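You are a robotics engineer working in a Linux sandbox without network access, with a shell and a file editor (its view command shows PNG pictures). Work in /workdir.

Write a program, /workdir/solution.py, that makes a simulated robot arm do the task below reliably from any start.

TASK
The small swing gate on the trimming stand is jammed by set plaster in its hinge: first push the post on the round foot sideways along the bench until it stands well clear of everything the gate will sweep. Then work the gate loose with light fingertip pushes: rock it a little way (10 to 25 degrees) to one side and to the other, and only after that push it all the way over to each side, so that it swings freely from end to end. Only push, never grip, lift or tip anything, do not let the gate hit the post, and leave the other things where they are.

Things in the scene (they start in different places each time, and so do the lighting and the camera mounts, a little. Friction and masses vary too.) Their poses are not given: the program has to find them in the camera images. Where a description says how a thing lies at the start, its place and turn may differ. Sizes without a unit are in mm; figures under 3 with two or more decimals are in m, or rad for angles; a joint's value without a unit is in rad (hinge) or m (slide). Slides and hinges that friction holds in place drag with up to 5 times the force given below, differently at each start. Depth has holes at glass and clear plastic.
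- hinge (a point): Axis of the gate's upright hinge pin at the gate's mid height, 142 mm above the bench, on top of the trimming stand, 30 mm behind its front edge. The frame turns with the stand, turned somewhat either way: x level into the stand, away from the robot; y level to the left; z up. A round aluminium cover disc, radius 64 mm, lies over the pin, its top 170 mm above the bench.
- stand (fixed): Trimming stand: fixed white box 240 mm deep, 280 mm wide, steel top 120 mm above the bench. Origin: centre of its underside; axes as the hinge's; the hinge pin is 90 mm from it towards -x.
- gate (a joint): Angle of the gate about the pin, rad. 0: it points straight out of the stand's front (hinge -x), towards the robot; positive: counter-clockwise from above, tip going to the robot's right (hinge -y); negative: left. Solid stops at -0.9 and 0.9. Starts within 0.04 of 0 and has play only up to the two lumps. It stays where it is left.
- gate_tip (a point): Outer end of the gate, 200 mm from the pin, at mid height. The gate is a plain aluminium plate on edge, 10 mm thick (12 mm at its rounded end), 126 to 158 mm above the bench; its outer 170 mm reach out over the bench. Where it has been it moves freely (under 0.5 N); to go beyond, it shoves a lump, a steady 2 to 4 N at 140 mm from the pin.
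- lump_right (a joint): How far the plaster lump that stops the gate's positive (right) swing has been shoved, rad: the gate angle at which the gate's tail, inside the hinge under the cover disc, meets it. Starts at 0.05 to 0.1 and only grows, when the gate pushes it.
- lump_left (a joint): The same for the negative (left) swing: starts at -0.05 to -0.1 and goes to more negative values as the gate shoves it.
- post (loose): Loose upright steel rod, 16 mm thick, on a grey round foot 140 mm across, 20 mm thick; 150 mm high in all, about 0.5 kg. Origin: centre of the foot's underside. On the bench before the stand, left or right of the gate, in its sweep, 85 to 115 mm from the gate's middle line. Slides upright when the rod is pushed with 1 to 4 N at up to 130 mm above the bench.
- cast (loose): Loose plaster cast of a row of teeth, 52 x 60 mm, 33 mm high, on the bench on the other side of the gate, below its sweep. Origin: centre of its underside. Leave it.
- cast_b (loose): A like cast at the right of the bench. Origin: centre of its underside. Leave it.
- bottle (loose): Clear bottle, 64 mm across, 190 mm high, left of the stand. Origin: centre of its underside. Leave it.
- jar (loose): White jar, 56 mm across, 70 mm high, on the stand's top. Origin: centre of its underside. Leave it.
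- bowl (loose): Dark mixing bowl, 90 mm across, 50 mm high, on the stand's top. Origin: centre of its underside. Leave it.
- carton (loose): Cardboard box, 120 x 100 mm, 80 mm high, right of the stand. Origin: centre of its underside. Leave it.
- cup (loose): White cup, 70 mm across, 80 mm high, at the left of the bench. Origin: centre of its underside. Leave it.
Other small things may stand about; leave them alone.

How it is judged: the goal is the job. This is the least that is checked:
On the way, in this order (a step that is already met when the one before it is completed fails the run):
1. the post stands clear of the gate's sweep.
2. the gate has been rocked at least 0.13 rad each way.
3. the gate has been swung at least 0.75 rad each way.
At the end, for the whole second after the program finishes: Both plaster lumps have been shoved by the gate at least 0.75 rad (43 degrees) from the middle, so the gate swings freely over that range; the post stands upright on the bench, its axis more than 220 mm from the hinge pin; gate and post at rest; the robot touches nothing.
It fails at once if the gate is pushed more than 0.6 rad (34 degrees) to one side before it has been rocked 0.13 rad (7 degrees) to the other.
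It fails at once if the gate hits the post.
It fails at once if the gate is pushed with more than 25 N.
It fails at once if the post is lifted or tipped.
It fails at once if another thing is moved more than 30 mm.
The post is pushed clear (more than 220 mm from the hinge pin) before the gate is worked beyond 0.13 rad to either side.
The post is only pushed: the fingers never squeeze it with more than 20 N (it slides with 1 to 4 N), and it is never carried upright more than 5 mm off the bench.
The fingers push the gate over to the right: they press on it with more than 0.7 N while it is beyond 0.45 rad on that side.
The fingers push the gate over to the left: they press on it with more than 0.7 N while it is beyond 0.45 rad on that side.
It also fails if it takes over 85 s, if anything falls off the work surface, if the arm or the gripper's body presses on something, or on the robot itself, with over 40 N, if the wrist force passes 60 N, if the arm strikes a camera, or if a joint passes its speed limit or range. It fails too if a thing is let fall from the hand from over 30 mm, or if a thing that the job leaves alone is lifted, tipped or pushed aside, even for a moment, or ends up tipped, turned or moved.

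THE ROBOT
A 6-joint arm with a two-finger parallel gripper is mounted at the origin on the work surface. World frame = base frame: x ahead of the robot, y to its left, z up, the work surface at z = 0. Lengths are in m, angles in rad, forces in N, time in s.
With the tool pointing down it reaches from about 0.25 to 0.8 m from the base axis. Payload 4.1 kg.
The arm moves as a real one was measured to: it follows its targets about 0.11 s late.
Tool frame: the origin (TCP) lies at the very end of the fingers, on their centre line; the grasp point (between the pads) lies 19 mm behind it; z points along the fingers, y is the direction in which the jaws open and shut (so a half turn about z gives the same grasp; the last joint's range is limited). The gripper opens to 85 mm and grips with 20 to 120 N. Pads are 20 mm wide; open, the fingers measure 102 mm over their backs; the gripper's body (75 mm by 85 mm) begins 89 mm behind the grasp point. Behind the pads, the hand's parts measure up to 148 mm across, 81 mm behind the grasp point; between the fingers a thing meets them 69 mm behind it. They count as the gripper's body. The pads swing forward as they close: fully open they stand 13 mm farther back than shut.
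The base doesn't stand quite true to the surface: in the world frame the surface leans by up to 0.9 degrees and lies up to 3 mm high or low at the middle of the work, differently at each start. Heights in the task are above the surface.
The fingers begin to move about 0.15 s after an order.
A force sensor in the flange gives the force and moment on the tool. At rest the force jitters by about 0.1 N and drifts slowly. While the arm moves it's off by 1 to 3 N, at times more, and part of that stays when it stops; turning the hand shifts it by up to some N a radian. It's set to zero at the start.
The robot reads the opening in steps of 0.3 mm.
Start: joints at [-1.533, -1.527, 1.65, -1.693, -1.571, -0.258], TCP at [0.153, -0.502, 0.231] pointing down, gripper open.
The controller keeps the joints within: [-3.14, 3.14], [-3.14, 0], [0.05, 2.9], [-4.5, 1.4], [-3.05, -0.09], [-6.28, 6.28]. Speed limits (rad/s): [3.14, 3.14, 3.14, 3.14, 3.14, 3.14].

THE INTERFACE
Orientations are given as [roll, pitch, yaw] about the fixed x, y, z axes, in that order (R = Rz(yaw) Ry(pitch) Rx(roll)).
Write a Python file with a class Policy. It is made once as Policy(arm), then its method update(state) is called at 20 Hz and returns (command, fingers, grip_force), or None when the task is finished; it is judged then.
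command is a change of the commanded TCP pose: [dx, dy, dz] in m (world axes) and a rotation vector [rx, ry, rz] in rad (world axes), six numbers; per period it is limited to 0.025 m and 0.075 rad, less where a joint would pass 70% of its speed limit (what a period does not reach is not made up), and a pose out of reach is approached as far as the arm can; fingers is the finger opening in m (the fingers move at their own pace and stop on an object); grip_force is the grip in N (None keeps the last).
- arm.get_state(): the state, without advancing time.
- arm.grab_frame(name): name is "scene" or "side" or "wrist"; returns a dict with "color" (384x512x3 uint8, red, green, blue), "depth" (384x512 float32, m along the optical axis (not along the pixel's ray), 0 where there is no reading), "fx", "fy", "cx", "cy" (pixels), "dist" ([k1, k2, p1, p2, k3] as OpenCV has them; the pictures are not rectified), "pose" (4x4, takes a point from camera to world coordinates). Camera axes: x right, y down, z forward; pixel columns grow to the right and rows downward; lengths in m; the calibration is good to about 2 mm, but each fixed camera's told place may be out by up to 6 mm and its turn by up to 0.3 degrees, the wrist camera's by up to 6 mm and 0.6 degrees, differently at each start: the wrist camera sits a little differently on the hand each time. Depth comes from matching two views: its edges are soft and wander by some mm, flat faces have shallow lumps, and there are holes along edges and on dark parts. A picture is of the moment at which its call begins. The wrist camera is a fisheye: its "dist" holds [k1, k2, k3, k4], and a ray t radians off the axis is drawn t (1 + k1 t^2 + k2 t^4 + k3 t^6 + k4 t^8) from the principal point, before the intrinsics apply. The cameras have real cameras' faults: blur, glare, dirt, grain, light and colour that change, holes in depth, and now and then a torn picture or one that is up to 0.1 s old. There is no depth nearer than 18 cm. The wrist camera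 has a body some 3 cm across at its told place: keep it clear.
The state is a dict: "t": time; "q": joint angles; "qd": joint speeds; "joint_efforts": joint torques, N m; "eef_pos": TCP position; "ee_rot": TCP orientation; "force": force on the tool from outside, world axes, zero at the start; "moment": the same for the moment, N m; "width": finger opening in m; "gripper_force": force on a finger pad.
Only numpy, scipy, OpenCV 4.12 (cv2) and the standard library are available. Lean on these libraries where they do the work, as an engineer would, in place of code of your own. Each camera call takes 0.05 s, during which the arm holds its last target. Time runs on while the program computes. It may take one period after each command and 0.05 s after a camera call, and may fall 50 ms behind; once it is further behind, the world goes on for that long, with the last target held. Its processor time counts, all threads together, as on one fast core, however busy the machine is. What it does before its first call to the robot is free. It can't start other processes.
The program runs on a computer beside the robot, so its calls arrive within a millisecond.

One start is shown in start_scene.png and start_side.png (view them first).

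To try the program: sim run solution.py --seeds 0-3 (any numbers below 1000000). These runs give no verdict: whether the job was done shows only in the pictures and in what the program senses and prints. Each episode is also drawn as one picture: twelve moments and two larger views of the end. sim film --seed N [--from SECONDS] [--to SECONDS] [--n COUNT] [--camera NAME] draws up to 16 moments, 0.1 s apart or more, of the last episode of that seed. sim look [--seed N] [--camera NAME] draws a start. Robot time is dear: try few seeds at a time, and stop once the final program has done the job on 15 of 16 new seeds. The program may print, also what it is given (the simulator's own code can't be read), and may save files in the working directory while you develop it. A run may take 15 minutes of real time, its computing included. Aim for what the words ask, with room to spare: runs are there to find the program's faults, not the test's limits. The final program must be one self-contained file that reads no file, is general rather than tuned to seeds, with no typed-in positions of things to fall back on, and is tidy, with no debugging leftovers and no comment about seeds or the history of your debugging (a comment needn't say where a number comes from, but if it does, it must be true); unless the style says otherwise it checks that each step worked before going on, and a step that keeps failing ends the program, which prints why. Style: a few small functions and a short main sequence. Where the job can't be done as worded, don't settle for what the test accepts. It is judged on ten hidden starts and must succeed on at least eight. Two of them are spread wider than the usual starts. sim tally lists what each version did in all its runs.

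```bash
cd /workdir; ls -la; sim --help; nproc; python3 -V
```

View /workdir/start_scene.png

View /workdir/start_side.png

```text
total 588
drwxr-xr-x  3 agent agent   4096 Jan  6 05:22 .
drwxr-xr-x 23 root  root    4096 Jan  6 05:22 ..
drwxr-xr-x  2 agent agent   4096 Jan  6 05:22 pics
-rw-r--r--  1 agent agent 182583 Jan  1  1970 start_scene.png
-rw-r--r--  1 agent agent 401673 Jan  1  1970 start_side.png
usage: sim [-h] {run,look,film,tally} ...

positional arguments:
  {run,look,film,tally}

options:
  -h, --help            show this help message and exit
4
Python 3.13.15
```

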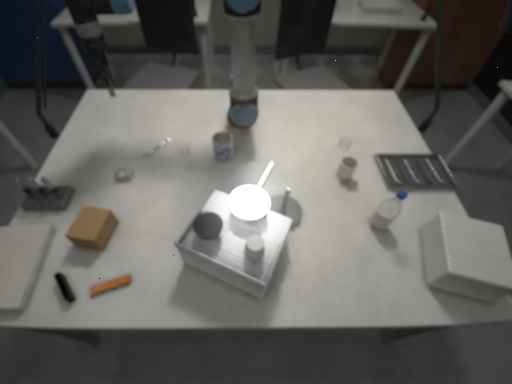

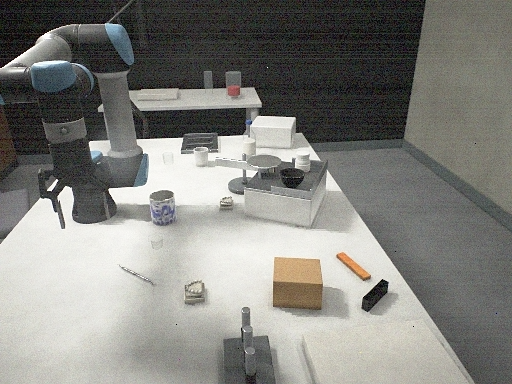

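```bash
cd /workdir; for c in run look film tally; do sim $c --help; done; ls pics; python3 -c "import matplotlib; print(matplotlib.__version__)"; pip list 2>/dev/null
```

```bash
cd /workdir; for s in 1 2 3 4 5 6; do sim look --seed $s --camera scene; done; sim look --seed 1 --camera wrist; ls pics
```

```text
usage: sim run [-h] [--seeds SEEDS] [--film] program

positional arguments:
  program

options:
  -h, --help     show this help message and exit
  --seeds SEEDS
  --film
usage: sim look [-h] [--seed SEED] [--camera CAMERA]

options:
  -h, --help       show this help message and exit
  --seed SEED
  --camera CAMERA
usage: sim film [-h] [--seed SEED] [--from START] [--to STOP] [--n N]
                [--camera CAMERA]

options:
  -h, --help       show this help message and exit
  --seed SEED
  --from START
  --to STOP
  --n N
  --camera CAMERA
usage: sim tally [-h] [program]

positional arguments:
  program

options:
  -h, --help  show this help message and exit
Traceback (most recent call last):
  File "<string>", line 1, in <module>
    import matplotlib; print(matplotlib.__version__)
    ^^^^^^^^^^^^^^^^^
ModuleNotFoundError: No module named 'matplotlib'
```

```text
picture: /workdir/pics/look_1.png
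picture: /workdir/pics/look_2.png
picture: /workdir/pics/look_3.png
picture: /workdir/pics/look_4.png
picture: /workdir/pics/look_5.png
picture: /workdir/pics/look_6.png
picture: /workdir/pics/look_7.png
look_1.png
look_2.png
look_3.png
look_4.png
look_5.png
look_6.png
look_7.png
```

```bash
cd /workdir; python3 -c "
import cv2,numpy as np
im=[cv2.imread(f'pics/look_{i}.png') for i in range(1,8)]
print([i.shape for i in im])
cv2.imwrite('m.png',np.vstack([np.hstack(im[:3]),np.hstack(im[3:6])]))"
```

View /workdir/m.png

View /workdir/pics/look_7.png

```text
[(384, 512, 3), (384, 512, 3), (384, 512, 3), (384, 512, 3), (384, 512, 3), (384, 512, 3), (384, 512, 3)]
```

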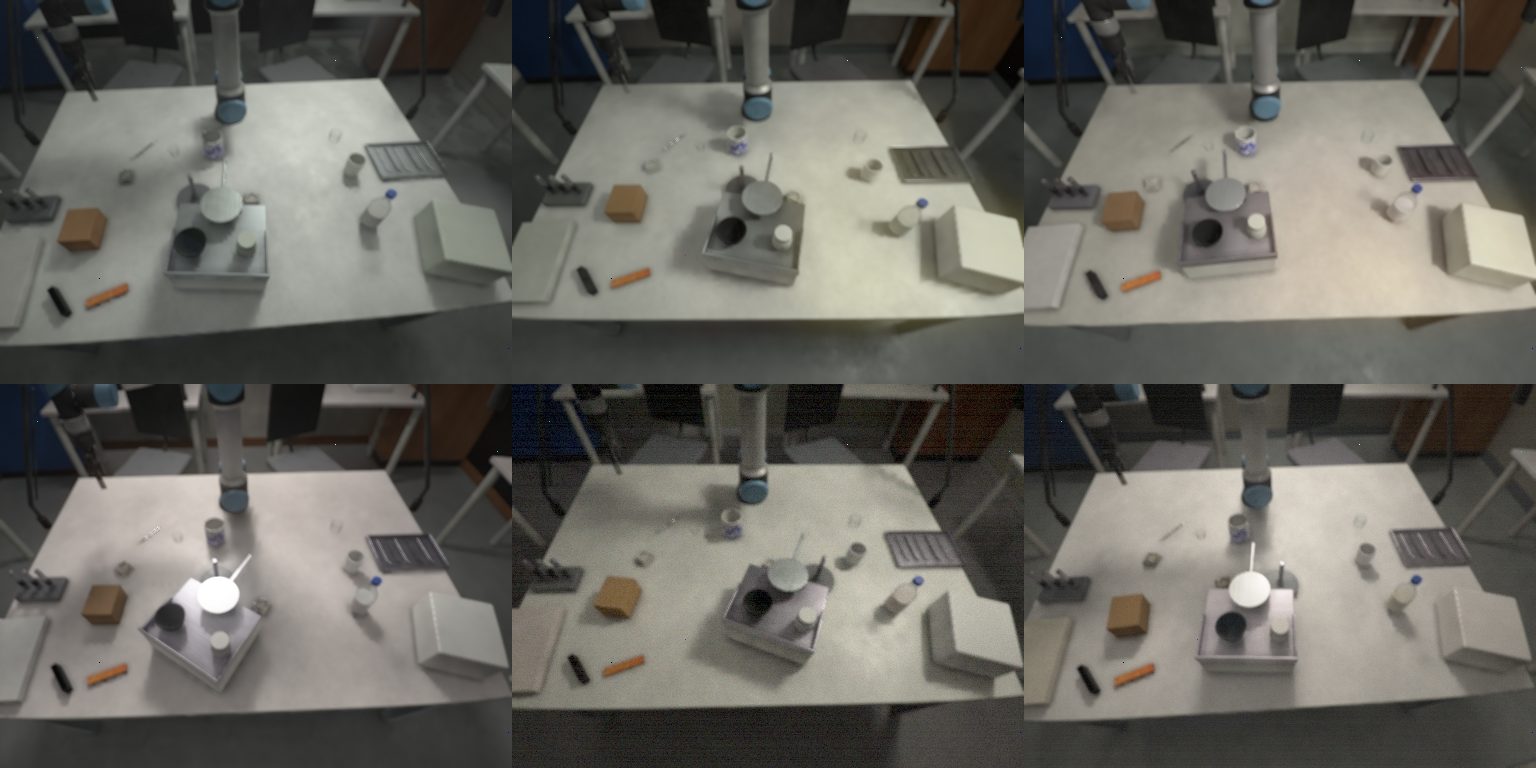

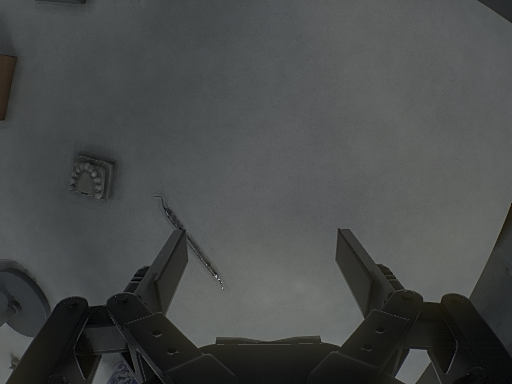

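```bash
cd /workdir; mkdir -p data; cat > cap.py <<'E'
import numpy as np, pickle, time, os
from scipy.spatial.transform import Rotation as R
class Policy:
    def __init__(s,arm):
        s.arm=arm; s.g=s.main(); s.st=None
    def update(s,st):
        s.st=st
        return next(s.g,None)
    def main(s):
        D={}
        print(s.st)
        for n in ('scene','side','wrist'):
            D[n]=[s.arm.grab_frame(n) for _ in range(3)]
            f=D[n][0]; print(n,{k:v for k,v in f.items() if k not in('color','depth')})
        D['st']=s.st
        pickle.dump(D,open('data/a%d.pkl'%len(os.listdir('data')),'wb'))
        yield (np.zeros(6),0.085,None)
E
sim run cap.py --seeds 4-4; ls data
```

```text
seed 4: ran (1.8 s)
  peaks (forces smoothed over 0.04 s; joint_speed as a share of its limit): {'wrist_N': 0.04, 'joint_speed': 0.0}
  printed:
    {'t': 0.0, 'q': array([-1.533096, -1.527096,  1.649604, -1.6932  , -1.5708  , -0.258096]), 'qd': array([-0.00012892,  0.00025159,  0.0001121 , -0.00086905, -0.0003688 ,
            0.00018713]), 'joint_efforts': array([ 2.89343596e-01, -2.49485416e+01, -2.29588130e+01, -2.53843601e+00,
           -1.12199865e-02, -1.85681600e-02]), 'eef_pos': array([ 0.15303568, -0.50218532,  0.23115472]), 'ee_rot': array([-3.14156958e+00,  1.01808801e-04, -1.27500000e+00]), 'force': array([0., 0., 0.]), 'moment': array([ 0.00173449, -0.00324408,  0.0151807 ]), 'gripper_force': 0.0, 'width': 0.08532400000000001}
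    scene {'fx': 260.848, 'fy': 259.776, 'cx': 240.532, 'cy': 197.212, 'dist': array([ 0.023, -0.038,  0.   ,  0.   ,  0.   ]), 'pose': array([[ 0.03201605,  0.81251887, -0.58205502,  1.07918202],
           [ 0.99945355, -0.03081597,  0.01195763,  0.00706342],
           [-0.00822079, -0.58211979, -0.81306148,  0.84654976],
           [ 0.        ,  0.        ,  0.        ,  1.        ]])}
    side {'fx': 388.0, 'fy': 388.0, 'cx': 248.3, 'cy': 175.1, 'dist': array([ 0.16, -0.22,  0.  ,  0.  ,  0.  ]), 'pose': array([[ 0.99807091, -0.03256723,  0.05285675,  0.47427577],
           [-0.06161035, -0.41455895,  0.90793449, -1.31098479],
           [-0.00765667, -0.90943953, -0.41576571,  0.71276403],
           [ 0.        ,  0.        ,  0.        ,  1.        ]])}
    wrist {'fx': 335.44000000000005, 'fy': 335.20000000000005, 'cx': 255.5, 'cy': 191.5, 'dist': array([-0.012,  0.   ,  0.   ,  0.   ]), 'pose': array([[-9.56616255e-01, -2.82623015e-01, -7.07783340e-02,
             1.82007631e-01],
           [-2.91349914e-01,  9.28584941e-01,  2.29880916e-01,
            -5.69420842e-01],
           [ 7.54057417e-04,  2.40529083e-01, -9.70641639e-01,
             4.19923722e-01],
           [ 0.00000000e+00,  0.00000000e+00,  0.00000000e+00,
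             1.00000000e+00]])}
seed 4 drawn, picture: /workdir/pics/film_1_4.png
1 run
a0.pkl
```

```bash
cd /workdir; cat > viz.py <<'E'
import numpy as np, cv2, pickle
from scipy.spatial.transform import Rotation as R
def rays(f):
    K=np.array([[f['fx'],0,f['cx']],[0,f['fy'],f['cy']],[0,0,1]])
    uv=np.stack(np.meshgrid(np.arange(512.),np.arange(384.)),-1).reshape(-1,1,2)
    n=cv2.fisheye.undistortPoints(uv,K,f['dist']) if len(f['dist'])==4 else cv2.undistortPoints(uv,K,f['dist'])
    return np.c_[n.reshape(-1,2),np.ones(len(n))]
def cloud(f):
    d=f['depth'].ravel(); p=rays(f)*d[:,None]
    p=p@f['pose'][:3,:3].T+f['pose'][:3,3]
    return p[d>0], f['color'].reshape(-1,3)[d>0]
def top(p,x0=0.1,x1=0.9,y0=-.4,y1=.4,res=.002,zmax=.2,r=1):
    im=np.full((int((x1-x0)/res),int((y1-y0)/res)),-1.)
    p=p[p[:,2]<.3]
    i=((x1-p[:,0])/res).astype(int); j=((y1-p[:,1])/res).astype(int)
    ok=(i>=0)&(j>=0)&(i<im.shape[0])&(j<im.shape[1])
    np.maximum.at(im,(i[ok],j[ok]),p[ok,2])
    if r>1: im=cv2.dilate(im,np.ones((r,r)))
    c=cv2.applyColorMap(np.clip((im+.01)/(zmax+.01)*255,0,255).astype(np.uint8),cv2.COLORMAP_TURBO)
    c[im==-1]=0
    return c
def dimg(f,a,b):
    c=cv2.applyColorMap(np.clip((f['depth']-a)/(b-a)*255,0,255).astype(np.uint8),cv2.COLORMAP_TURBO); c[f['depth']==0]=0; return c
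E
python3 -c "
from viz import *
D=pickle.load(open('data/a0.pkl','rb'))
st=D['st'];T=np.eye(4);T[:3,:3]=R.from_euler('xyz',st['ee_rot']).as_matrix();T[:3,3]=st['eef_pos']
print(np.linalg.inv(T)@D['wrist'][0]['pose'])
a=np.hstack([dimg(D['scene'][0],.6,1.6),dimg(D['side'][0],.6,2),dimg(D['wrist'][0],.15,.5)])
b=np.hstack([cv2.resize(top(cloud(D[n][0])[0],r=2),(768,768),interpolation=0) for n in ('scene','side')])
cv2.imwrite('m.png',np.vstack([a,b]))"
```

View /workdir/m.png

```text
[[-1.58649327e-04 -9.70666357e-01 -2.40430443e-01  7.27416604e-02]
 [ 9.99999685e-01 -3.40838374e-04  7.16178298e-04 -8.11880001e-03]
 [-7.77118101e-04 -2.40430254e-01  9.70666106e-01 -1.88776225e-01]
 [ 0.00000000e+00  0.00000000e+00  0.00000000e+00  1.00000000e+00]]
```

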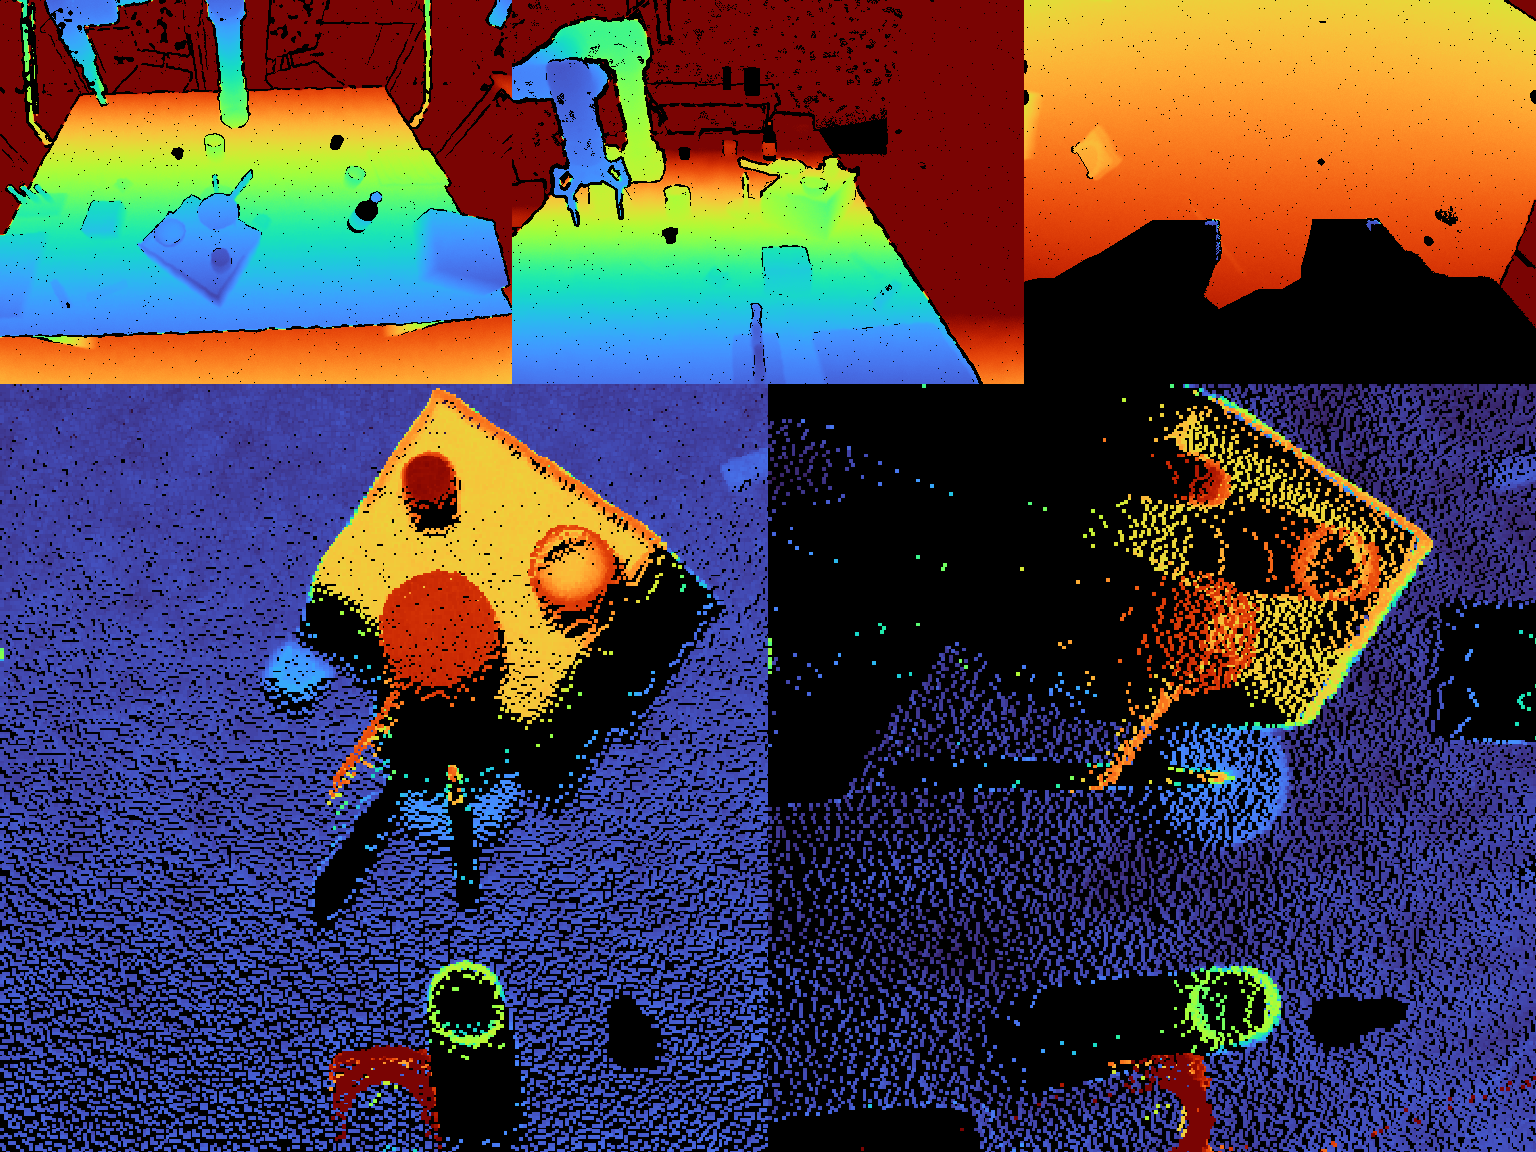

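```bash
cd /workdir; cat > cap.py <<'E'
import numpy as np, pickle, time, os, cv2
from scipy.spatial.transform import Rotation as R
def rays(f):
    K=np.array([[f['fx'],0,f['cx']],[0,f['fy'],f['cy']],[0,0,1]])
    uv=np.stack(np.meshgrid(np.arange(512.),np.arange(384.)),-1).reshape(-1,1,2)
    n=cv2.fisheye.undistortPoints(uv,K,f['dist']) if len(f['dist'])==4 else cv2.undistortPoints(uv,K,f['dist'])
    return np.c_[n.reshape(-1,2),np.ones(len(n))]
def cloud(f):
    d=f['depth'].ravel(); p=rays(f)*d[:,None]
    p=p@f['pose'][:3,:3].T+f['pose'][:3,3]
    return p[d>0]
def coarse(f):
    p=cloud(f); p=p[(p[:,0]>.2)&(p[:,0]<1)&(abs(p[:,1])<.5)]
    A=np.c_[p[:,:2],np.ones(len(p))]; h=p[:,2]
    for t in (.025,.01,.005):
        k=abs(h)<t; c=np.linalg.lstsq(A[k],p[k,2],rcond=None)[0]; h=p[:,2]-A@c
    q=p[abs(h-.17)<.008]
    g=np.zeros((200,250),np.float32); g[((q[:,0]-.2)/.004).astype(int),((q[:,1]+.5)/.004).astype(int)]=1
    r=np.hypot(*np.mgrid[-22:23,-22:23])*.004
    s=cv2.filter2D(g,-1,((r<.064)*1.-((r>.068)&(r<.088))).astype(np.float32))
    i,j=np.unravel_index(s.argmax(),s.shape); H=np.array([.2+(i+.5)*.004,-.5+(j+.5)*.004])
    d=p[(h>.13)&(h<.165),:2]-H; r=np.hypot(*d.T); d=d[(r>.08)&(r<.2)]
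    ang=np.arange(-1,1,.01)
    sc=[((abs(d@[-np.sin(a),np.cos(a)])<.007)&(d@[np.cos(a),np.sin(a)]<0)).sum() for a in ang]
    return H,ang[np.argmax(sc)],c
def rot(y): return R.from_euler('xyz',[np.pi,0,y])
class Policy:
    def __init__(s,arm):
        s.arm=arm; s.g=s.main(); s.st=None; s.w=0.012
    def update(s,st):
        s.st=st
        return next(s.g,None)
    def move(s,p,yaw,v=.3):
        d=np.r_[np.array(p)-s.p,0,0,yaw-s.yaw]
        n=int(max(np.linalg.norm(d[:3])/v,abs(d[5])/1.4)*1.5*20)+3
        t=np.linspace(0,1,n+1); u=np.diff(3*t**2-2*t**3)
        for k in u: yield (d*k,s.w,None)
        s.p=np.array(p); s.yaw=yaw
        for k in range(7):
            yield (np.zeros(6),s.w,None)
            print(k,np.round((s.st['eef_pos']-s.p)*1000,2),np.round(s.st['ee_rot']-[0,0,yaw],4),s.st['force'].round(2)) if k in(2,4,6) else 0
    def main(s):
        D={}
        s.p=s.st['eef_pos'].copy(); s.yaw=s.st['ee_rot'][2]
        for n in ('scene','side'):
            D[n]=[s.arm.grab_frame(n) for _ in range(2)]
        H,a,c=coarse(D['scene'][0]); print(H,a,c); D['c']=H,a,c
        ex=np.array([np.cos(a),np.sin(a)])
        yield from s.move(s.p+[0,0,.07],s.yaw)
        D['w']=[]
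        for yaw,z in ((a-np.pi/2,.27),(a,.27),(a+np.pi/2,.27)):
            cam=H-.11*ex
            yield from s.move(np.r_[cam-.073*np.array([np.cos(yaw),np.sin(yaw)]),z],yaw)
            D['w'].append([s.arm.grab_frame('wrist') for _ in range(3)])
        pickle.dump(D,open('data/b%d.pkl'%len(os.listdir('data')),'wb'))
        yield (np.zeros(6),s.w,None)
E
sim run cap.py --seeds 4-5; python3 -c "
from viz import *
for k in (1,2):
  D=pickle.load(open(f'data/b{k}.pkl','rb'))
  cv2.imwrite(f'm{k}.png',np.vstack([np.hstack([w[0]['color'][...,::-1] for w in D['w']]),np.hstack([dimg(w[0],.25,.55) for w in D['w']]),np.hstack([top(cloud(w[0])[0],.25,.25+.5121,-.256,.2561,.001,r=2) for w in D['w']])]))"
```

View /workdir/m1.png

View /workdir/m2.png

```text
seed 4: ran (11.2 s)
  peaks (forces smoothed over 0.04 s; joint_speed as a share of its limit): {'wrist_N': 1.29, 'joint_speed': 0.46}
  printed:
    [ 0.646 -0.054] -0.5699999999999996 [-0.01183147 -0.00160939  0.01336523]
    2 [ 0.01 -0.16 -0.57] [ 3.1414e+00 -7.0000e-04  0.0000e+00] [ 0.83  0.7  -0.25]
    4 [-0.   -0.04 -0.08] [ 3.1416e+00 -1.0000e-04 -0.0000e+00] [ 1.42  0.5  -0.51]
    6 [ 0.   -0.01 -0.01] [-3.1416  0.     -0.    ] [ 1.29  0.83 -0.35]
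    2 [-0.11 -0.11 -0.04] [3.1415e+00 1.0000e-04 4.0000e-04] [ 0.61  2.64 -0.13]
    4 [-0.02 -0.01 -0.02] [3.1416e+00 1.0000e-04 1.0000e-04] [0.25 2.9  0.11]
    6 [-0.  0. -0.] [-3.1416e+00  1.0000e-04  0.0000e+00] [ 0.16  3.02 -0.08]
    2 [0.1  0.02 0.04] [-3.1416e+00  0.0000e+00 -2.0000e-03] [ 3.55 -0.98  0.05]
    4 [0.01 0.   0.01] [-3.1416e+00  1.0000e-04 -4.0000e-04] [ 3.9  -0.78  0.23]
    6 [ 0.   -0.    0.01] [-3.1416e+00  1.0000e-04 -1.0000e-04] [ 3.86 -0.65  0.28]
    2 [-0.02  0.08 -0.02] [-3.1415e+00  1.0000e-04 -2.1000e-03] [6.23 1.43 0.58]
    4 [-0.    0.01 -0.  ] [-3.1416e+00  1.0000e-04 -4.0000e-04] [6.29 1.43 0.49]
    6 [-0.  0.  0.] [-3.1416e+00  1.0000e-04 -1.0000e-04] [6.42 1.48 0.71]
seed 5: ran (11.65 s)
  peaks (forces smoothed over 0.04 s; joint_speed as a share of its limit): {'wrist_N': 1.32, 'joint_speed': 0.47}
  printed:
    [0.59  0.102] -0.38999999999999946 [-0.00329335  0.01090764  0.00179785]
    2 [ 0.01 -0.16 -0.57] [ 3.1414e+00 -7.0000e-04  0.0000e+00] [ 0.14 -0.87  0.13]
    4 [ 0.   -0.03 -0.08] [ 3.1416e+00 -1.0000e-04 -0.0000e+00] [ 0.21 -0.95 -0.13]
    6 [ 0.   -0.02 -0.  ] [-3.1416  0.     -0.    ] [ 0.11 -1.12 -0.39]
    2 [-0.08 -0.12 -0.04] [3.1415e+00 1.0000e-04 3.0000e-04] [ 2.48 -0.88 -0.04]
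    4 [-0.01 -0.02 -0.02] [3.1416e+00 1.0000e-04 1.0000e-04] [ 2.74 -1.07 -0.41]
    6 [-0.01 -0.   -0.  ] [-3.1416e+00  1.0000e-04 -0.0000e+00] [ 2.87 -1.15 -0.64]
    2 [0.1  0.04 0.04] [-3.1415e+00  0.0000e+00 -2.1000e-03] [-0.8  -1.81 -0.34]
    4 [0.01 0.01 0.02] [-3.1416e+00  1.0000e-04 -4.0000e-04] [-0.86 -1.9  -0.32]
    6 [ 0. -0.  0.] [-3.1416e+00  1.0000e-04 -1.0000e-04] [-0.98 -1.99 -0.54]
    2 [-0.04  0.08 -0.01] [-3.1415e+00  1.0000e-04 -2.1000e-03] [ 0.52 -5.06 -0.17]
    4 [-0.01  0.   -0.  ] [-3.1416e+00  1.0000e-04 -4.0000e-04] [ 0.56 -4.92 -0.3 ]
    6 [-0. -0.  0.] [-3.1416e+00  1.0000e-04 -1.0000e-04] [ 0.64 -4.86 -0.47]
seed 4 drawn, picture: /workdir/pics/film_3_4.png
seed 5 drawn, picture: /workdir/pics/film_3_5.png
2 run
```

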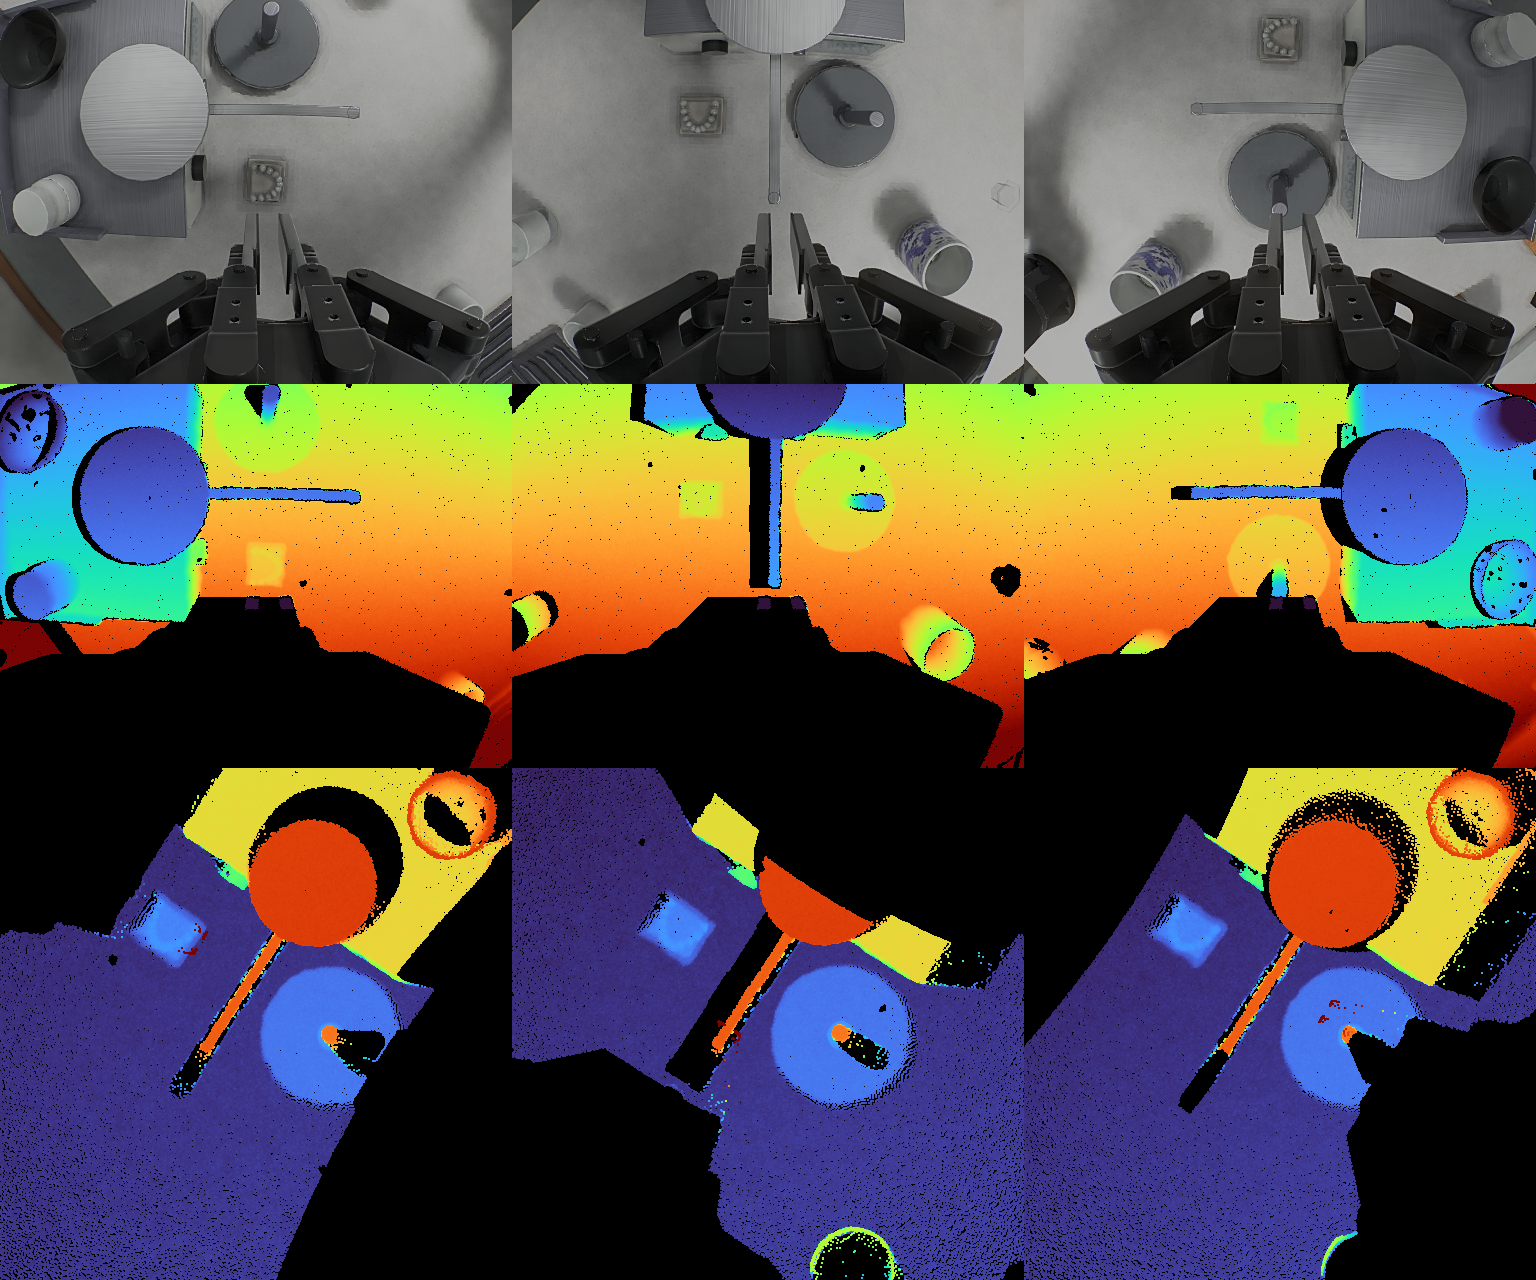

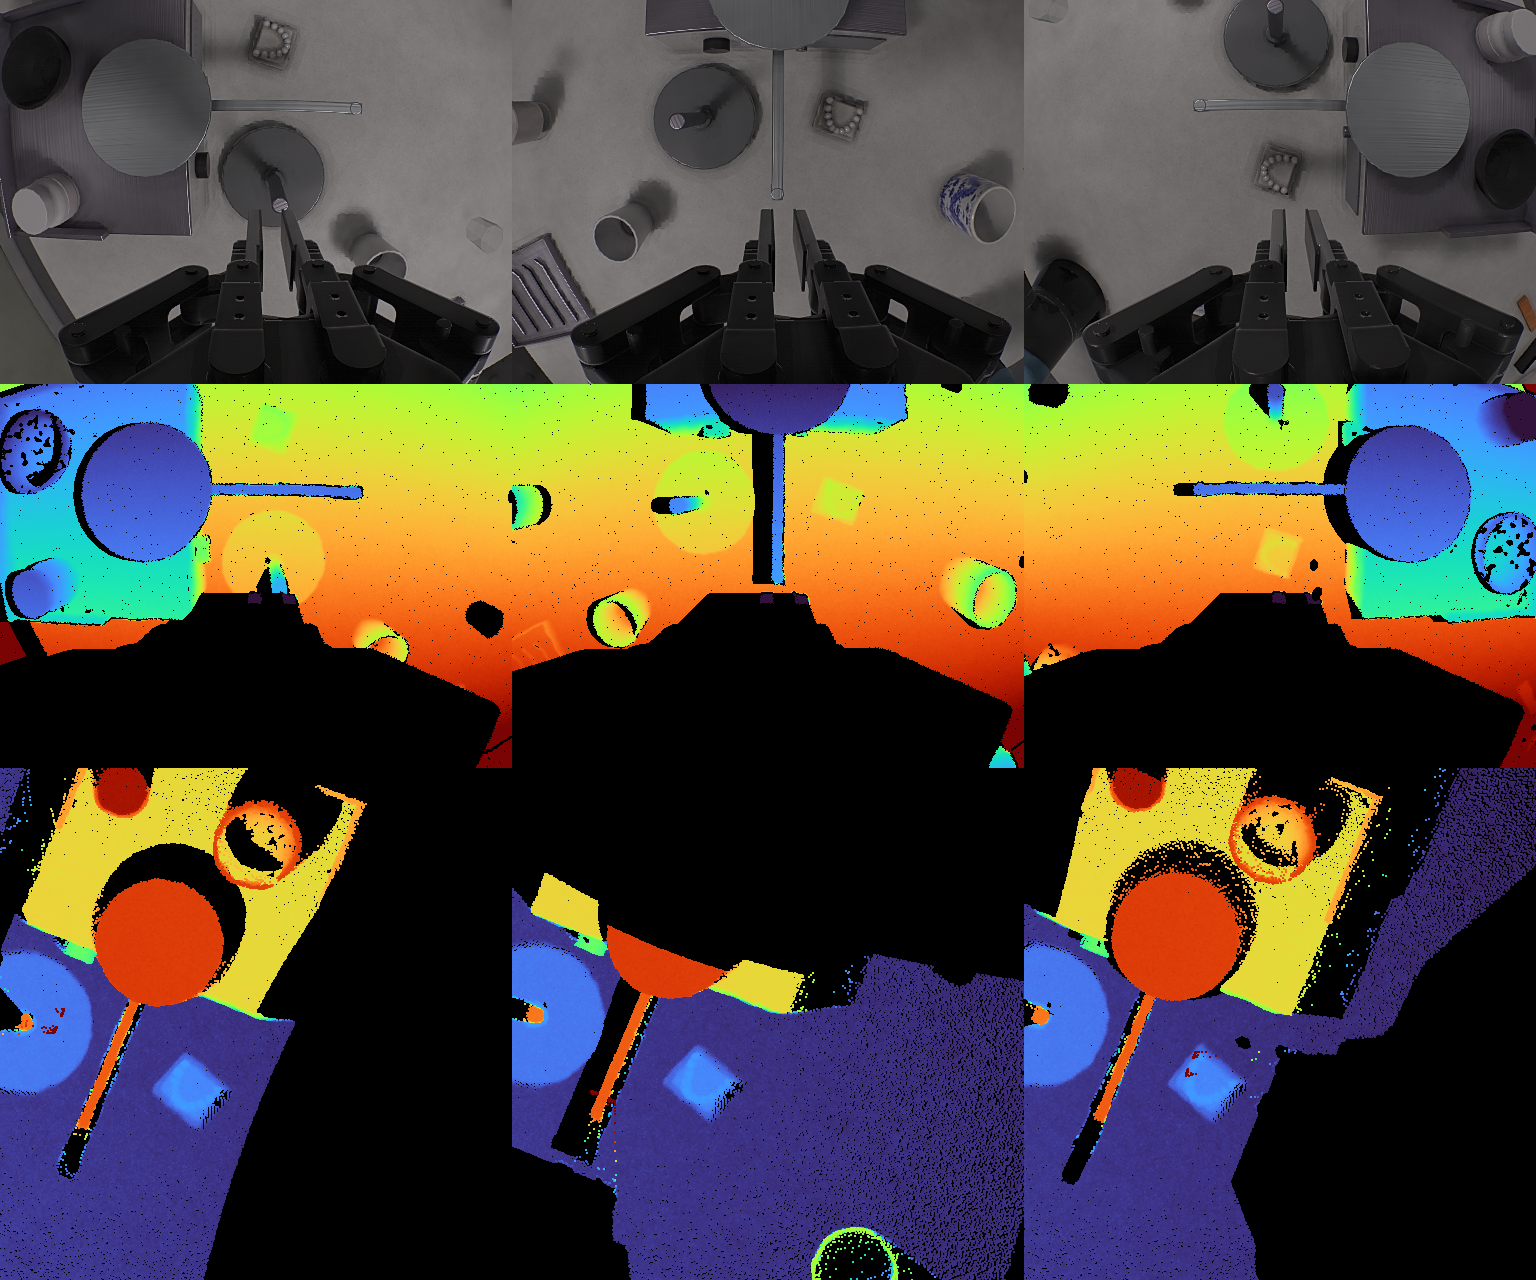

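```bash
cd /workdir; cat > solution.py <<'E'
"""Push the post out of the gate's sweep, then rock the gate loose and swing it to both stops.

Things are found in depth pictures, held as clouds of (world x, world y, height above the bench).
A hand pose is (x, y, height above the bench, yaw, lean): the fingers point down, the wrist camera
is on the side that yaw points to, and lean tips the fingertips towards that side.
"""
from functools import lru_cache

import cv2
import numpy as np
from scipy import ndimage
from scipy.spatial.transform import Rotation

PERIOD = 0.05
TRIES = 3

# The things (m, rad).
DISC_RADIUS, DISC_TOP = 0.064, 0.170
STAND_TOP, STAND_HALF_WIDTH = 0.120, 0.140
GATE_TOP, GATE_THICKNESS, GATE_STOP = 0.158, 0.010, 0.9
FOOT_RADIUS, FOOT_TOP, ROD_TOP = 0.070, 0.020, 0.150

# Looking.
SURVEY_HEIGHT = 0.28
CAMERA_AHEAD = 0.073

# Pushing the post: the rod rides in the notch between the nearly shut fingertips.
NOTCH_WIDTH, NOTCH_TO_ROD, NOTCH_LEAN = 0.008, 0.017, 0.17
POST_PUSH_HEIGHT, POST_RUN_UP = 0.105, 0.013
POST_GOALS = (0.275, 0.265, 0.255, 0.245)  # distances from the pin, best first
POST_CLEAR = 0.235

# Pushing the gate: the open fingers stand astride it, and only one of them touches at a time.
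ASTRIDE_WIDTH = 0.050
GATE_PUSH_RADIUS, GATE_PUSH_HEIGHT, GATE_HOVER_HEIGHT = 0.176, 0.128, 0.200
ROCK, ROCK_RANGE = np.radians(17.5), np.radians([10, 25])
STOP_MARGIN = 0.045  # the stop is felt for this far either side of where it should be
CREEP_SPEED, STOP_FORCE = 0.004, 3.0


class Failure(Exception):
    """A step could not be done; the message says why."""


def unit(angle):
    return np.array([np.cos(angle), np.sin(angle)])


def turned(xy, angle):
    """Points turned counter-clockwise about the origin."""
    return xy @ np.array([unit(angle), unit(angle + np.pi / 2)])


# ---------------------------------------------------------------- seeing

@lru_cache
def pixel_rays(shape, fx, fy, cx, cy, dist):
    """Every pixel's ray, scaled to a depth of one."""
    pixels = np.indices(shape, float)[::-1].reshape(2, -1).T.reshape(-1, 1, 2).copy()
    matrix = np.array([[fx, 0, cx], [0, fy, cy], [0, 0, 1]])
    undistort = cv2.fisheye.undistortPoints if len(dist) == 4 else cv2.undistortPoints
    return np.c_[undistort(pixels, matrix, np.array(dist))[:, 0], np.ones(len(pixels))]


def make_cloud(frames):
    """The cloud seen in frames taken from one place, and the bench's plane z = plane . (x, y, 1)."""
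    frame = frames[-1]
    depth = np.median([f["depth"] for f in frames], axis=0)
    rays = pixel_rays(depth.shape, *(frame[k] for k in ("fx", "fy", "cx", "cy")), tuple(frame["dist"]))
    points = (rays * depth.reshape(-1, 1))[depth.ravel() > 0]
    points = points @ frame["pose"][:3, :3].T + frame["pose"][:3, 3]
    points = points[np.hypot(points[:, 0], points[:, 1]) < 1.0]
    terms = np.c_[points[:, :2], np.ones(len(points))]
    plane = np.zeros(3)
    for band in (0.020, 0.008, 0.004):
        bench = np.flatnonzero(abs(points[:, 2] - terms @ plane) < band)[::10]
        plane = np.linalg.lstsq(terms[bench], points[bench, 2], rcond=None)[0]
    points[:, 2] -= terms @ plane
    return points, plane


def at_height(cloud, height, band):
    return cloud[abs(cloud[:, 2] - height) < band, :2]


def within(xy, centre, radius):
    return xy[np.linalg.norm(xy - centre, axis=1) < radius]


def plan_view(xy, centre, reach, cell):
    """Which cells of a square about centre hold points, and where the cells lie."""
    edges = np.arange(-reach, reach + cell / 2, cell)
    counts = np.histogram2d(*(xy - centre).T, bins=(edges, edges))[0]
    middles = edges[:-1] + cell / 2
    return counts > 0, centre + np.stack(np.meshgrid(middles, middles, indexing="ij"), axis=-1)


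def find_disc(xy, radius, near, reach, cell=0.004):
    """Centre of the filled circle of this radius among the points, or None."""
    filled, places = plan_view(xy, near, reach + radius, cell)
    half = int(radius / cell) + 6
    distance = np.hypot(*np.mgrid[-half:half + 1, -half:half + 1]) * cell
    inside = distance < radius
    kernel = (inside * 1.0 - (~inside & (distance < half * cell))) / inside.sum()
    match = cv2.filter2D(filled.astype(float), -1, kernel, borderType=cv2.BORDER_CONSTANT)
    if match.max() < 0.45:
        return None
    face = within(xy, places.reshape(-1, 2)[match.argmax()], radius + 1.5 * cell)
    outline = cv2.moments(cv2.convexHull(face.astype(np.float32) * 1000))
    return np.array([outline["m10"], outline["m01"]]) / outline["m00"] / 1000


def find_gate(cloud, hinge, yaw, band=0.006):
    """The gate's angle in a stand turned by yaw, or None."""
    xy = at_height(cloud, GATE_TOP - 0.002, band) - hinge
    radius = np.linalg.norm(xy, axis=1)
    xy = turned(-xy[(radius > 0.085) & (radius < 0.195)], -yaw)
    bearings = np.arctan2(xy[:, 1], xy[:, 0])
    trials = np.arange(-1.1, 1.1, 0.01)
    # The rod's top is as high as the gate's, so a trial scores by the length it finds covered.
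    on_line = abs(bearings - trials[:, None]) < 0.05
    rings = (np.linalg.norm(xy, axis=1) / 0.005).astype(int)
    lengths = np.array([len(np.unique(rings[hits])) for hits in on_line])
    if lengths.max() < 9:
        return None
    angle = np.median(trials[lengths >= 0.9 * lengths.max()])
    return np.median(bearings[abs(bearings - angle) < 0.08])


def find_stand_yaw(cloud, hinge, yaw):
    """Refine the stand's yaw from its front edge on either side of the cover disc."""
    top = at_height(cloud, STAND_TOP, 0.003) - hinge
    for _ in range(3):
        x, y = turned(top, -yaw).T
        strips = [x[(abs(y - middle) < 0.025) & (abs(x + 0.025) < 0.025)] for middle in (-0.1, 0.1)]
        if min(map(len, strips)) < 100:
            return None
        yaw += (np.percentile(strips[0], 5) - np.percentile(strips[1], 5)) / 0.2
    return yaw


def find_post(cloud, near):
    """Where the rod stands, or None unless its top is seen upright over its foot."""
    foot = find_disc(at_height(cloud, FOOT_TOP, 0.005), FOOT_RADIUS, near, 0.2)
    if foot is None:
        return None
    top = within(at_height(cloud, ROD_TOP, 0.007), foot, 0.016)
    return top.mean(axis=0) if len(top) >= 20 else foot if False else None


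def find_obstacles(clouds, post):
    """Places about the post where something stands or no bench was seen, as behind glass."""
    cloud = np.vstack(clouds)
    bench, places = plan_view(at_height(cloud, 0, 0.004), post, 0.32, 0.004)
    raised, _ = plan_view(cloud[(cloud[:, 2] > 0.005) & (cloud[:, 2] < 0.2), :2], post, 0.32, 0.004)
    blocked = ndimage.binary_opening(raised, np.ones((2, 2))) | ndimage.binary_opening(~bench, np.ones((3, 3)))
    return places[blocked]


def plan_post_push(post, obstacles):
    """In the hinge's frame: the post's best goal sideways of it, and the room its foot has on the way."""
    side = np.sign(post[1])
    is_stand = (obstacles[:, 0] > -0.06) & (abs(obstacles[:, 1]) < STAND_HALF_WIDTH + 0.015)
    offsets = obstacles[~is_stand] - post
    offsets = offsets[(np.linalg.norm(offsets, axis=1) > FOOT_RADIUS + 0.012) & (side * offsets[:, 1] > 0)]
    plans = []
    for slant in np.arange(0, 0.71, 0.05):  # away from the stand's front
        way = unit(side * (np.pi / 2 + slant))
        for radius in POST_GOALS:
            length = np.sqrt((post @ way) ** 2 + radius ** 2 - post @ post) - post @ way
            nearest = np.clip(offsets @ way, 0, length)[:, None] * way
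            gaps = np.linalg.norm(offsets - nearest, axis=1)[offsets @ way > 0.02] - FOOT_RADIUS
            room = gaps.min(initial=0.03)
            merit = room - 0.02 * abs(slant - 0.15) + 0.25 * radius
            plans.append((merit, post + length * way, room))
    return max(plans, key=lambda plan: plan[0])[1:]


# ---------------------------------------------------------------- moving

def orientation(pose):
    return Rotation.from_euler("xyz", [np.pi, -pose[4], pose[3]])


def ease(seconds):
    """Shares of a move, one for each period, starting and ending gently."""
    steps = int(seconds / PERIOD) + 1
    speed = np.minimum(np.minimum(np.arange(1, steps + 7), np.arange(steps + 6, 0, -1)), 7)
    return np.cumsum(speed) / speed.sum()


class Policy:
    """The steps are generators that yield one command for each period."""

    def __init__(self, arm):
        self.arm = arm
        self.state = arm.get_state()
        self.position = np.array(self.state["eef_pos"])  # as commanded
        self.rotation = Rotation.from_euler("xyz", self.state["ee_rot"])
        self.pose = np.r_[self.position, self.state["ee_rot"][2], 0]
        self.width = NOTCH_WIDTH
        self.plane = np.zeros(3)
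        self.camera_error = np.zeros(2)  # level, in the hand's frame
        self.hinge = self.yaw = None
        self.steps = self.run()

    def update(self, state):
        self.state = state
        try:
            return next(self.steps, None)
        except Failure as why:
            print(f"Stopped at {state['t']:.1f} s: {why}")
            return None

    def run(self):
        yield from self.survey()
        yield from self.clear_post()
        angle = yield from self.look_at_gate(0.0)
        for side in (1, -1):
            angle = yield from self.rock_gate(angle, side)
        for side in (1, -1):
            angle = yield from self.swing_gate(angle, side)
        print(f"Done at {self.state['t']:.1f} s")

    def command(self, pose):
        position = np.r_[pose[:2], pose[2] + self.plane @ np.r_[pose[:2], 1]]
        rotation = orientation(pose)
        change = np.r_[position - self.position, (rotation * self.rotation.inv()).as_rotvec()]
        self.pose, self.position, self.rotation = np.array(pose), position, rotation
        return change, self.width, 20.0

    def hold(self, seconds):
        for _ in range(round(seconds / PERIOD)):
            yield self.command(self.pose)

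    def follow(self, poses, max_force):
        """Go through the poses. If the force changes by max_force, back off and return False."""
        start, passed = np.array(self.state["force"]), [self.pose]
        for pose in poses:
            if np.linalg.norm(self.state["force"] - start) > max_force:
                for earlier in passed[:-9:-1][3:]:
                    yield self.command(earlier)
                return False
            passed.append(pose)
            yield self.command(pose)
        return True

    def move(self, pose, speed=0.3, max_force=20.0):
        """Go straight to the pose; False if something was in the way."""
        change = pose - self.pose
        seconds = max(np.linalg.norm(change[:3]) / speed, np.linalg.norm(change[3:]) / 1.3)
        return (yield from self.follow(self.pose + ease(seconds)[:, None] * change, max_force))

    def travel(self, pose):
        if not (yield from self.move(pose)):
            raise Failure("the hand met something where the way should be free")

    def rise(self, height):
        yield from self.travel(np.r_[self.pose[:2], height, self.pose[3:]])

    def photograph(self, camera):
        yield from self.hold(0.3)
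        if np.linalg.norm(self.state["eef_pos"] - self.position) > 0.005:
            raise Failure("the arm did not reach its target")
        return make_cloud([self.arm.grab_frame(camera) for _ in range(3)])

    def look(self):
        """The wrist camera's cloud, less the error of its mount."""
        cloud, _ = yield from self.photograph("wrist")
        cloud[:, :2] -= turned(self.camera_error, self.pose[3])
        return cloud

    def look_down_on(self, place, yaw):
        yield from self.travel(np.r_[place - CAMERA_AHEAD * unit(yaw), SURVEY_HEIGHT, yaw, 0])
        return (yield from self.look())

    def to_world(self, xy):
        return self.hinge + turned(np.asarray(xy), self.yaw)

    def to_hinge(self, xy):
        return turned(xy - self.hinge, -self.yaw)

    # ------------------------------------------------------------ the steps

    def locate_roughly(self):
        """Find the hinge and the way the gate points with the scene camera."""
        for _ in range(TRIES):
            cloud, _ = yield from self.photograph("scene")
            self.hinge = find_disc(at_height(cloud, DISC_TOP, 0.008), DISC_RADIUS, np.array([0.55, 0]), 0.45)
            if self.hinge is not None:
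                self.yaw = find_gate(cloud, self.hinge, 0.0, band=0.018)
                if self.yaw is not None:
                    return
        raise Failure("the scene camera does not show the hinge and the gate")

    def survey(self):
        """Measure the stand from two opposite turns of the hand, in which the camera's error cancels."""
        yield from self.locate_roughly()
        yield from self.rise(SURVEY_HEIGHT)
        for _ in range(TRIES):
            yaws = self.yaw + np.array([-np.pi / 2, np.pi / 2])
            clouds, centres = [], []
            for yaw in yaws:
                clouds.append((yield from self.look_down_on(self.to_world([-0.09, 0]), yaw)))
                centres.append(find_disc(at_height(clouds[-1], DISC_TOP, 0.005), DISC_RADIUS, self.hinge, 0.05))
            if any(centre is None for centre in centres):
                continue
            hinge = np.mean(centres, axis=0)
            for cloud, centre in zip(clouds, centres):
                cloud[:, :2] += hinge - centre
            yaw = find_stand_yaw(np.vstack(clouds), hinge, self.yaw)
            if yaw is not None:
                self.hinge, self.yaw, self.views = hinge, yaw, clouds
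                self.camera_error = turned(centres[0] - hinge, -yaws[0])
                return
        raise Failure("the wrist camera does not show the stand")
E
python3 - <<'E'
from viz import *
import solution as S, time
for k in (1,2):
    D=pickle.load(open(f'data/b{k}.pkl','rb'))
    t=time.time()
    c,pl=S.make_cloud(D['scene']); H=S.find_disc(S.at_height(c,.17,.008),.064,np.array([.55,0]),.45); a=S.find_gate(c,H,0,.018)
    print('scene',H,a,pl,pl@np.r_[H-[.12,0],1],time.time()-t)
    cs=[S.make_cloud(w) for w in D['w']]; print([(p.round(4),(p@np.r_[H-[.12,0],1]).round(4)) for _,p in cs]); cs=[c for c,_ in cs]
    ce=[S.find_disc(S.at_height(cs[i],.17,.005),.064,H,.05) for i in (0,2)]
    Hh=np.mean(ce,0); e=S.turned(ce[0]-Hh,-(D['c'][1]-np.pi/2)); print(Hh,e)
    for i in range(3): cs[i][:,:2]-=S.turned(e,D['c'][1]+(i-1)*np.pi/2)
    y=S.find_stand_yaw(np.vstack([cs[0],cs[2]]),Hh,a); print('yaw',y,[S.find_stand_yaw(c,Hh,a) for c in cs],'gate',[S.find_gate(c,Hh,y) for c in cs])
    for c in cs:
        near=Hh+S.turned(np.array([-.12,0]),y)
        f=S.find_disc(S.at_height(c,.02,.005),.07,near,.2); p=S.find_post(c,near)
        print('post',None if f is None else S.turned(f-Hh,-y),None if p is None else S.turned(p-Hh,-y), 'bench sd',c[abs(c[:,2])<.005,2].std(), 'disc h',np.median(c[(np.linalg.norm(c[:,:2]-Hh,axis=1)<.05),2]))
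    p=S.find_post(cs[1],near); t=time.time()
    ob=S.find_obstacles(cs,p); ph=S.turned(p-Hh,-y); obh=S.turned(ob-Hh,-y)
    g,room=S.plan_post_push(ph,obh); print(g,room,time.time()-t)
    im=np.full((700,900,3),255,np.uint8); px=lambda q:(int(450-q[1]*1000),int(200-q[0]*1000))
    for o in obh: cv2.circle(im,px(o),2,(0,0,0),-1)
    cv2.circle(im,px(ph),70,(0,0,255),2); cv2.circle(im,px(g),70,(0,200,0),2); cv2.circle(im,px([0,0]),200,(255,0,0),1)
    cv2.imwrite(f'm{k}.png',im)
cv2.imwrite('m.png',np.hstack([cv2.imread('m1.png'),cv2.imread('m2.png')]))
E
```

View /workdir/m.png

```text
scene [ 0.64447145 -0.05476311] -0.6043417421020666 [-0.01174176 -0.00121854  0.01330382] 0.007212333154914706 0.06308531761169434
[(array([-0.0087, -0.0039,  0.0036]), np.float64(-0.0008)), (array([-0.0134, -0.0041,  0.006 ]), np.float64(-0.0008)), (array([-0.0149, -0.0075,  0.0066]), np.float64(-0.0009))]
[ 0.6473401  -0.05470122] [0.00154405 0.00084479]
yaw -0.5908519111848066 [np.float64(-0.5912292775568478), np.float64(-0.5936593135562713), np.float64(-0.5917613827539293)] gate [np.float64(0.01421304542284602), np.float64(0.012113907172387582), np.float64(0.01454536706290902)]
post [-0.11725773 -0.09606735] [-0.11600402 -0.09724478] bench sd 0.0008654633397615198 disc h 0.17005082453352963
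post [-0.1175971  -0.10031064] [-0.11642965 -0.09730101] bench sd 0.0007210805908381381 disc h 0.16991778880299346
post [-0.11748773 -0.0933343 ] [-0.11707566 -0.09557008] bench sd 0.0007450279333696519 disc h 0.16992894257049515
[-0.13770044 -0.23804115] 0.03 0.02949213981628418
scene [0.59071525 0.1008815 ] -0.39520017592848294 [-0.00290867  0.01105178  0.00159369] 0.0013394534544184605 0.026678800582885742
[(array([-0.0035,  0.008 ,  0.0003]), np.float64(-0.0005)), (array([-0.0024,  0.0073, -0.0003]), np.float64(-0.0007)), (array([-0.0015,  0.0092, -0.0014]), np.float64(-0.0012))]
[0.59141181 0.10101238] [ 0.00494728 -0.00166672]
yaw -0.3785835018533967 [np.float64(-0.3766836385295957), np.float64(-0.3840544777247225), np.float64(-0.38060309931879455)] gate [np.float64(-0.02012502597977333), np.float64(-0.02154207936538139), np.float64(-0.017885249068531908)]
post [-0.12603557  0.09270076] [-0.1234952   0.09428384] bench sd 0.000748550857308742 disc h 0.16972832842545718
post [-0.1248733   0.09742818] [-0.12408176  0.09602931] bench sd 0.0008072475140324001 disc h 0.16969984736514987
post [-0.12522015  0.0933549 ] [-0.12490287  0.09543444] bench sd 0.0007396893140435362 disc h 0.16970692873014928
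[-0.13829581  0.23769575] 0.03 0.025097131729125977
```

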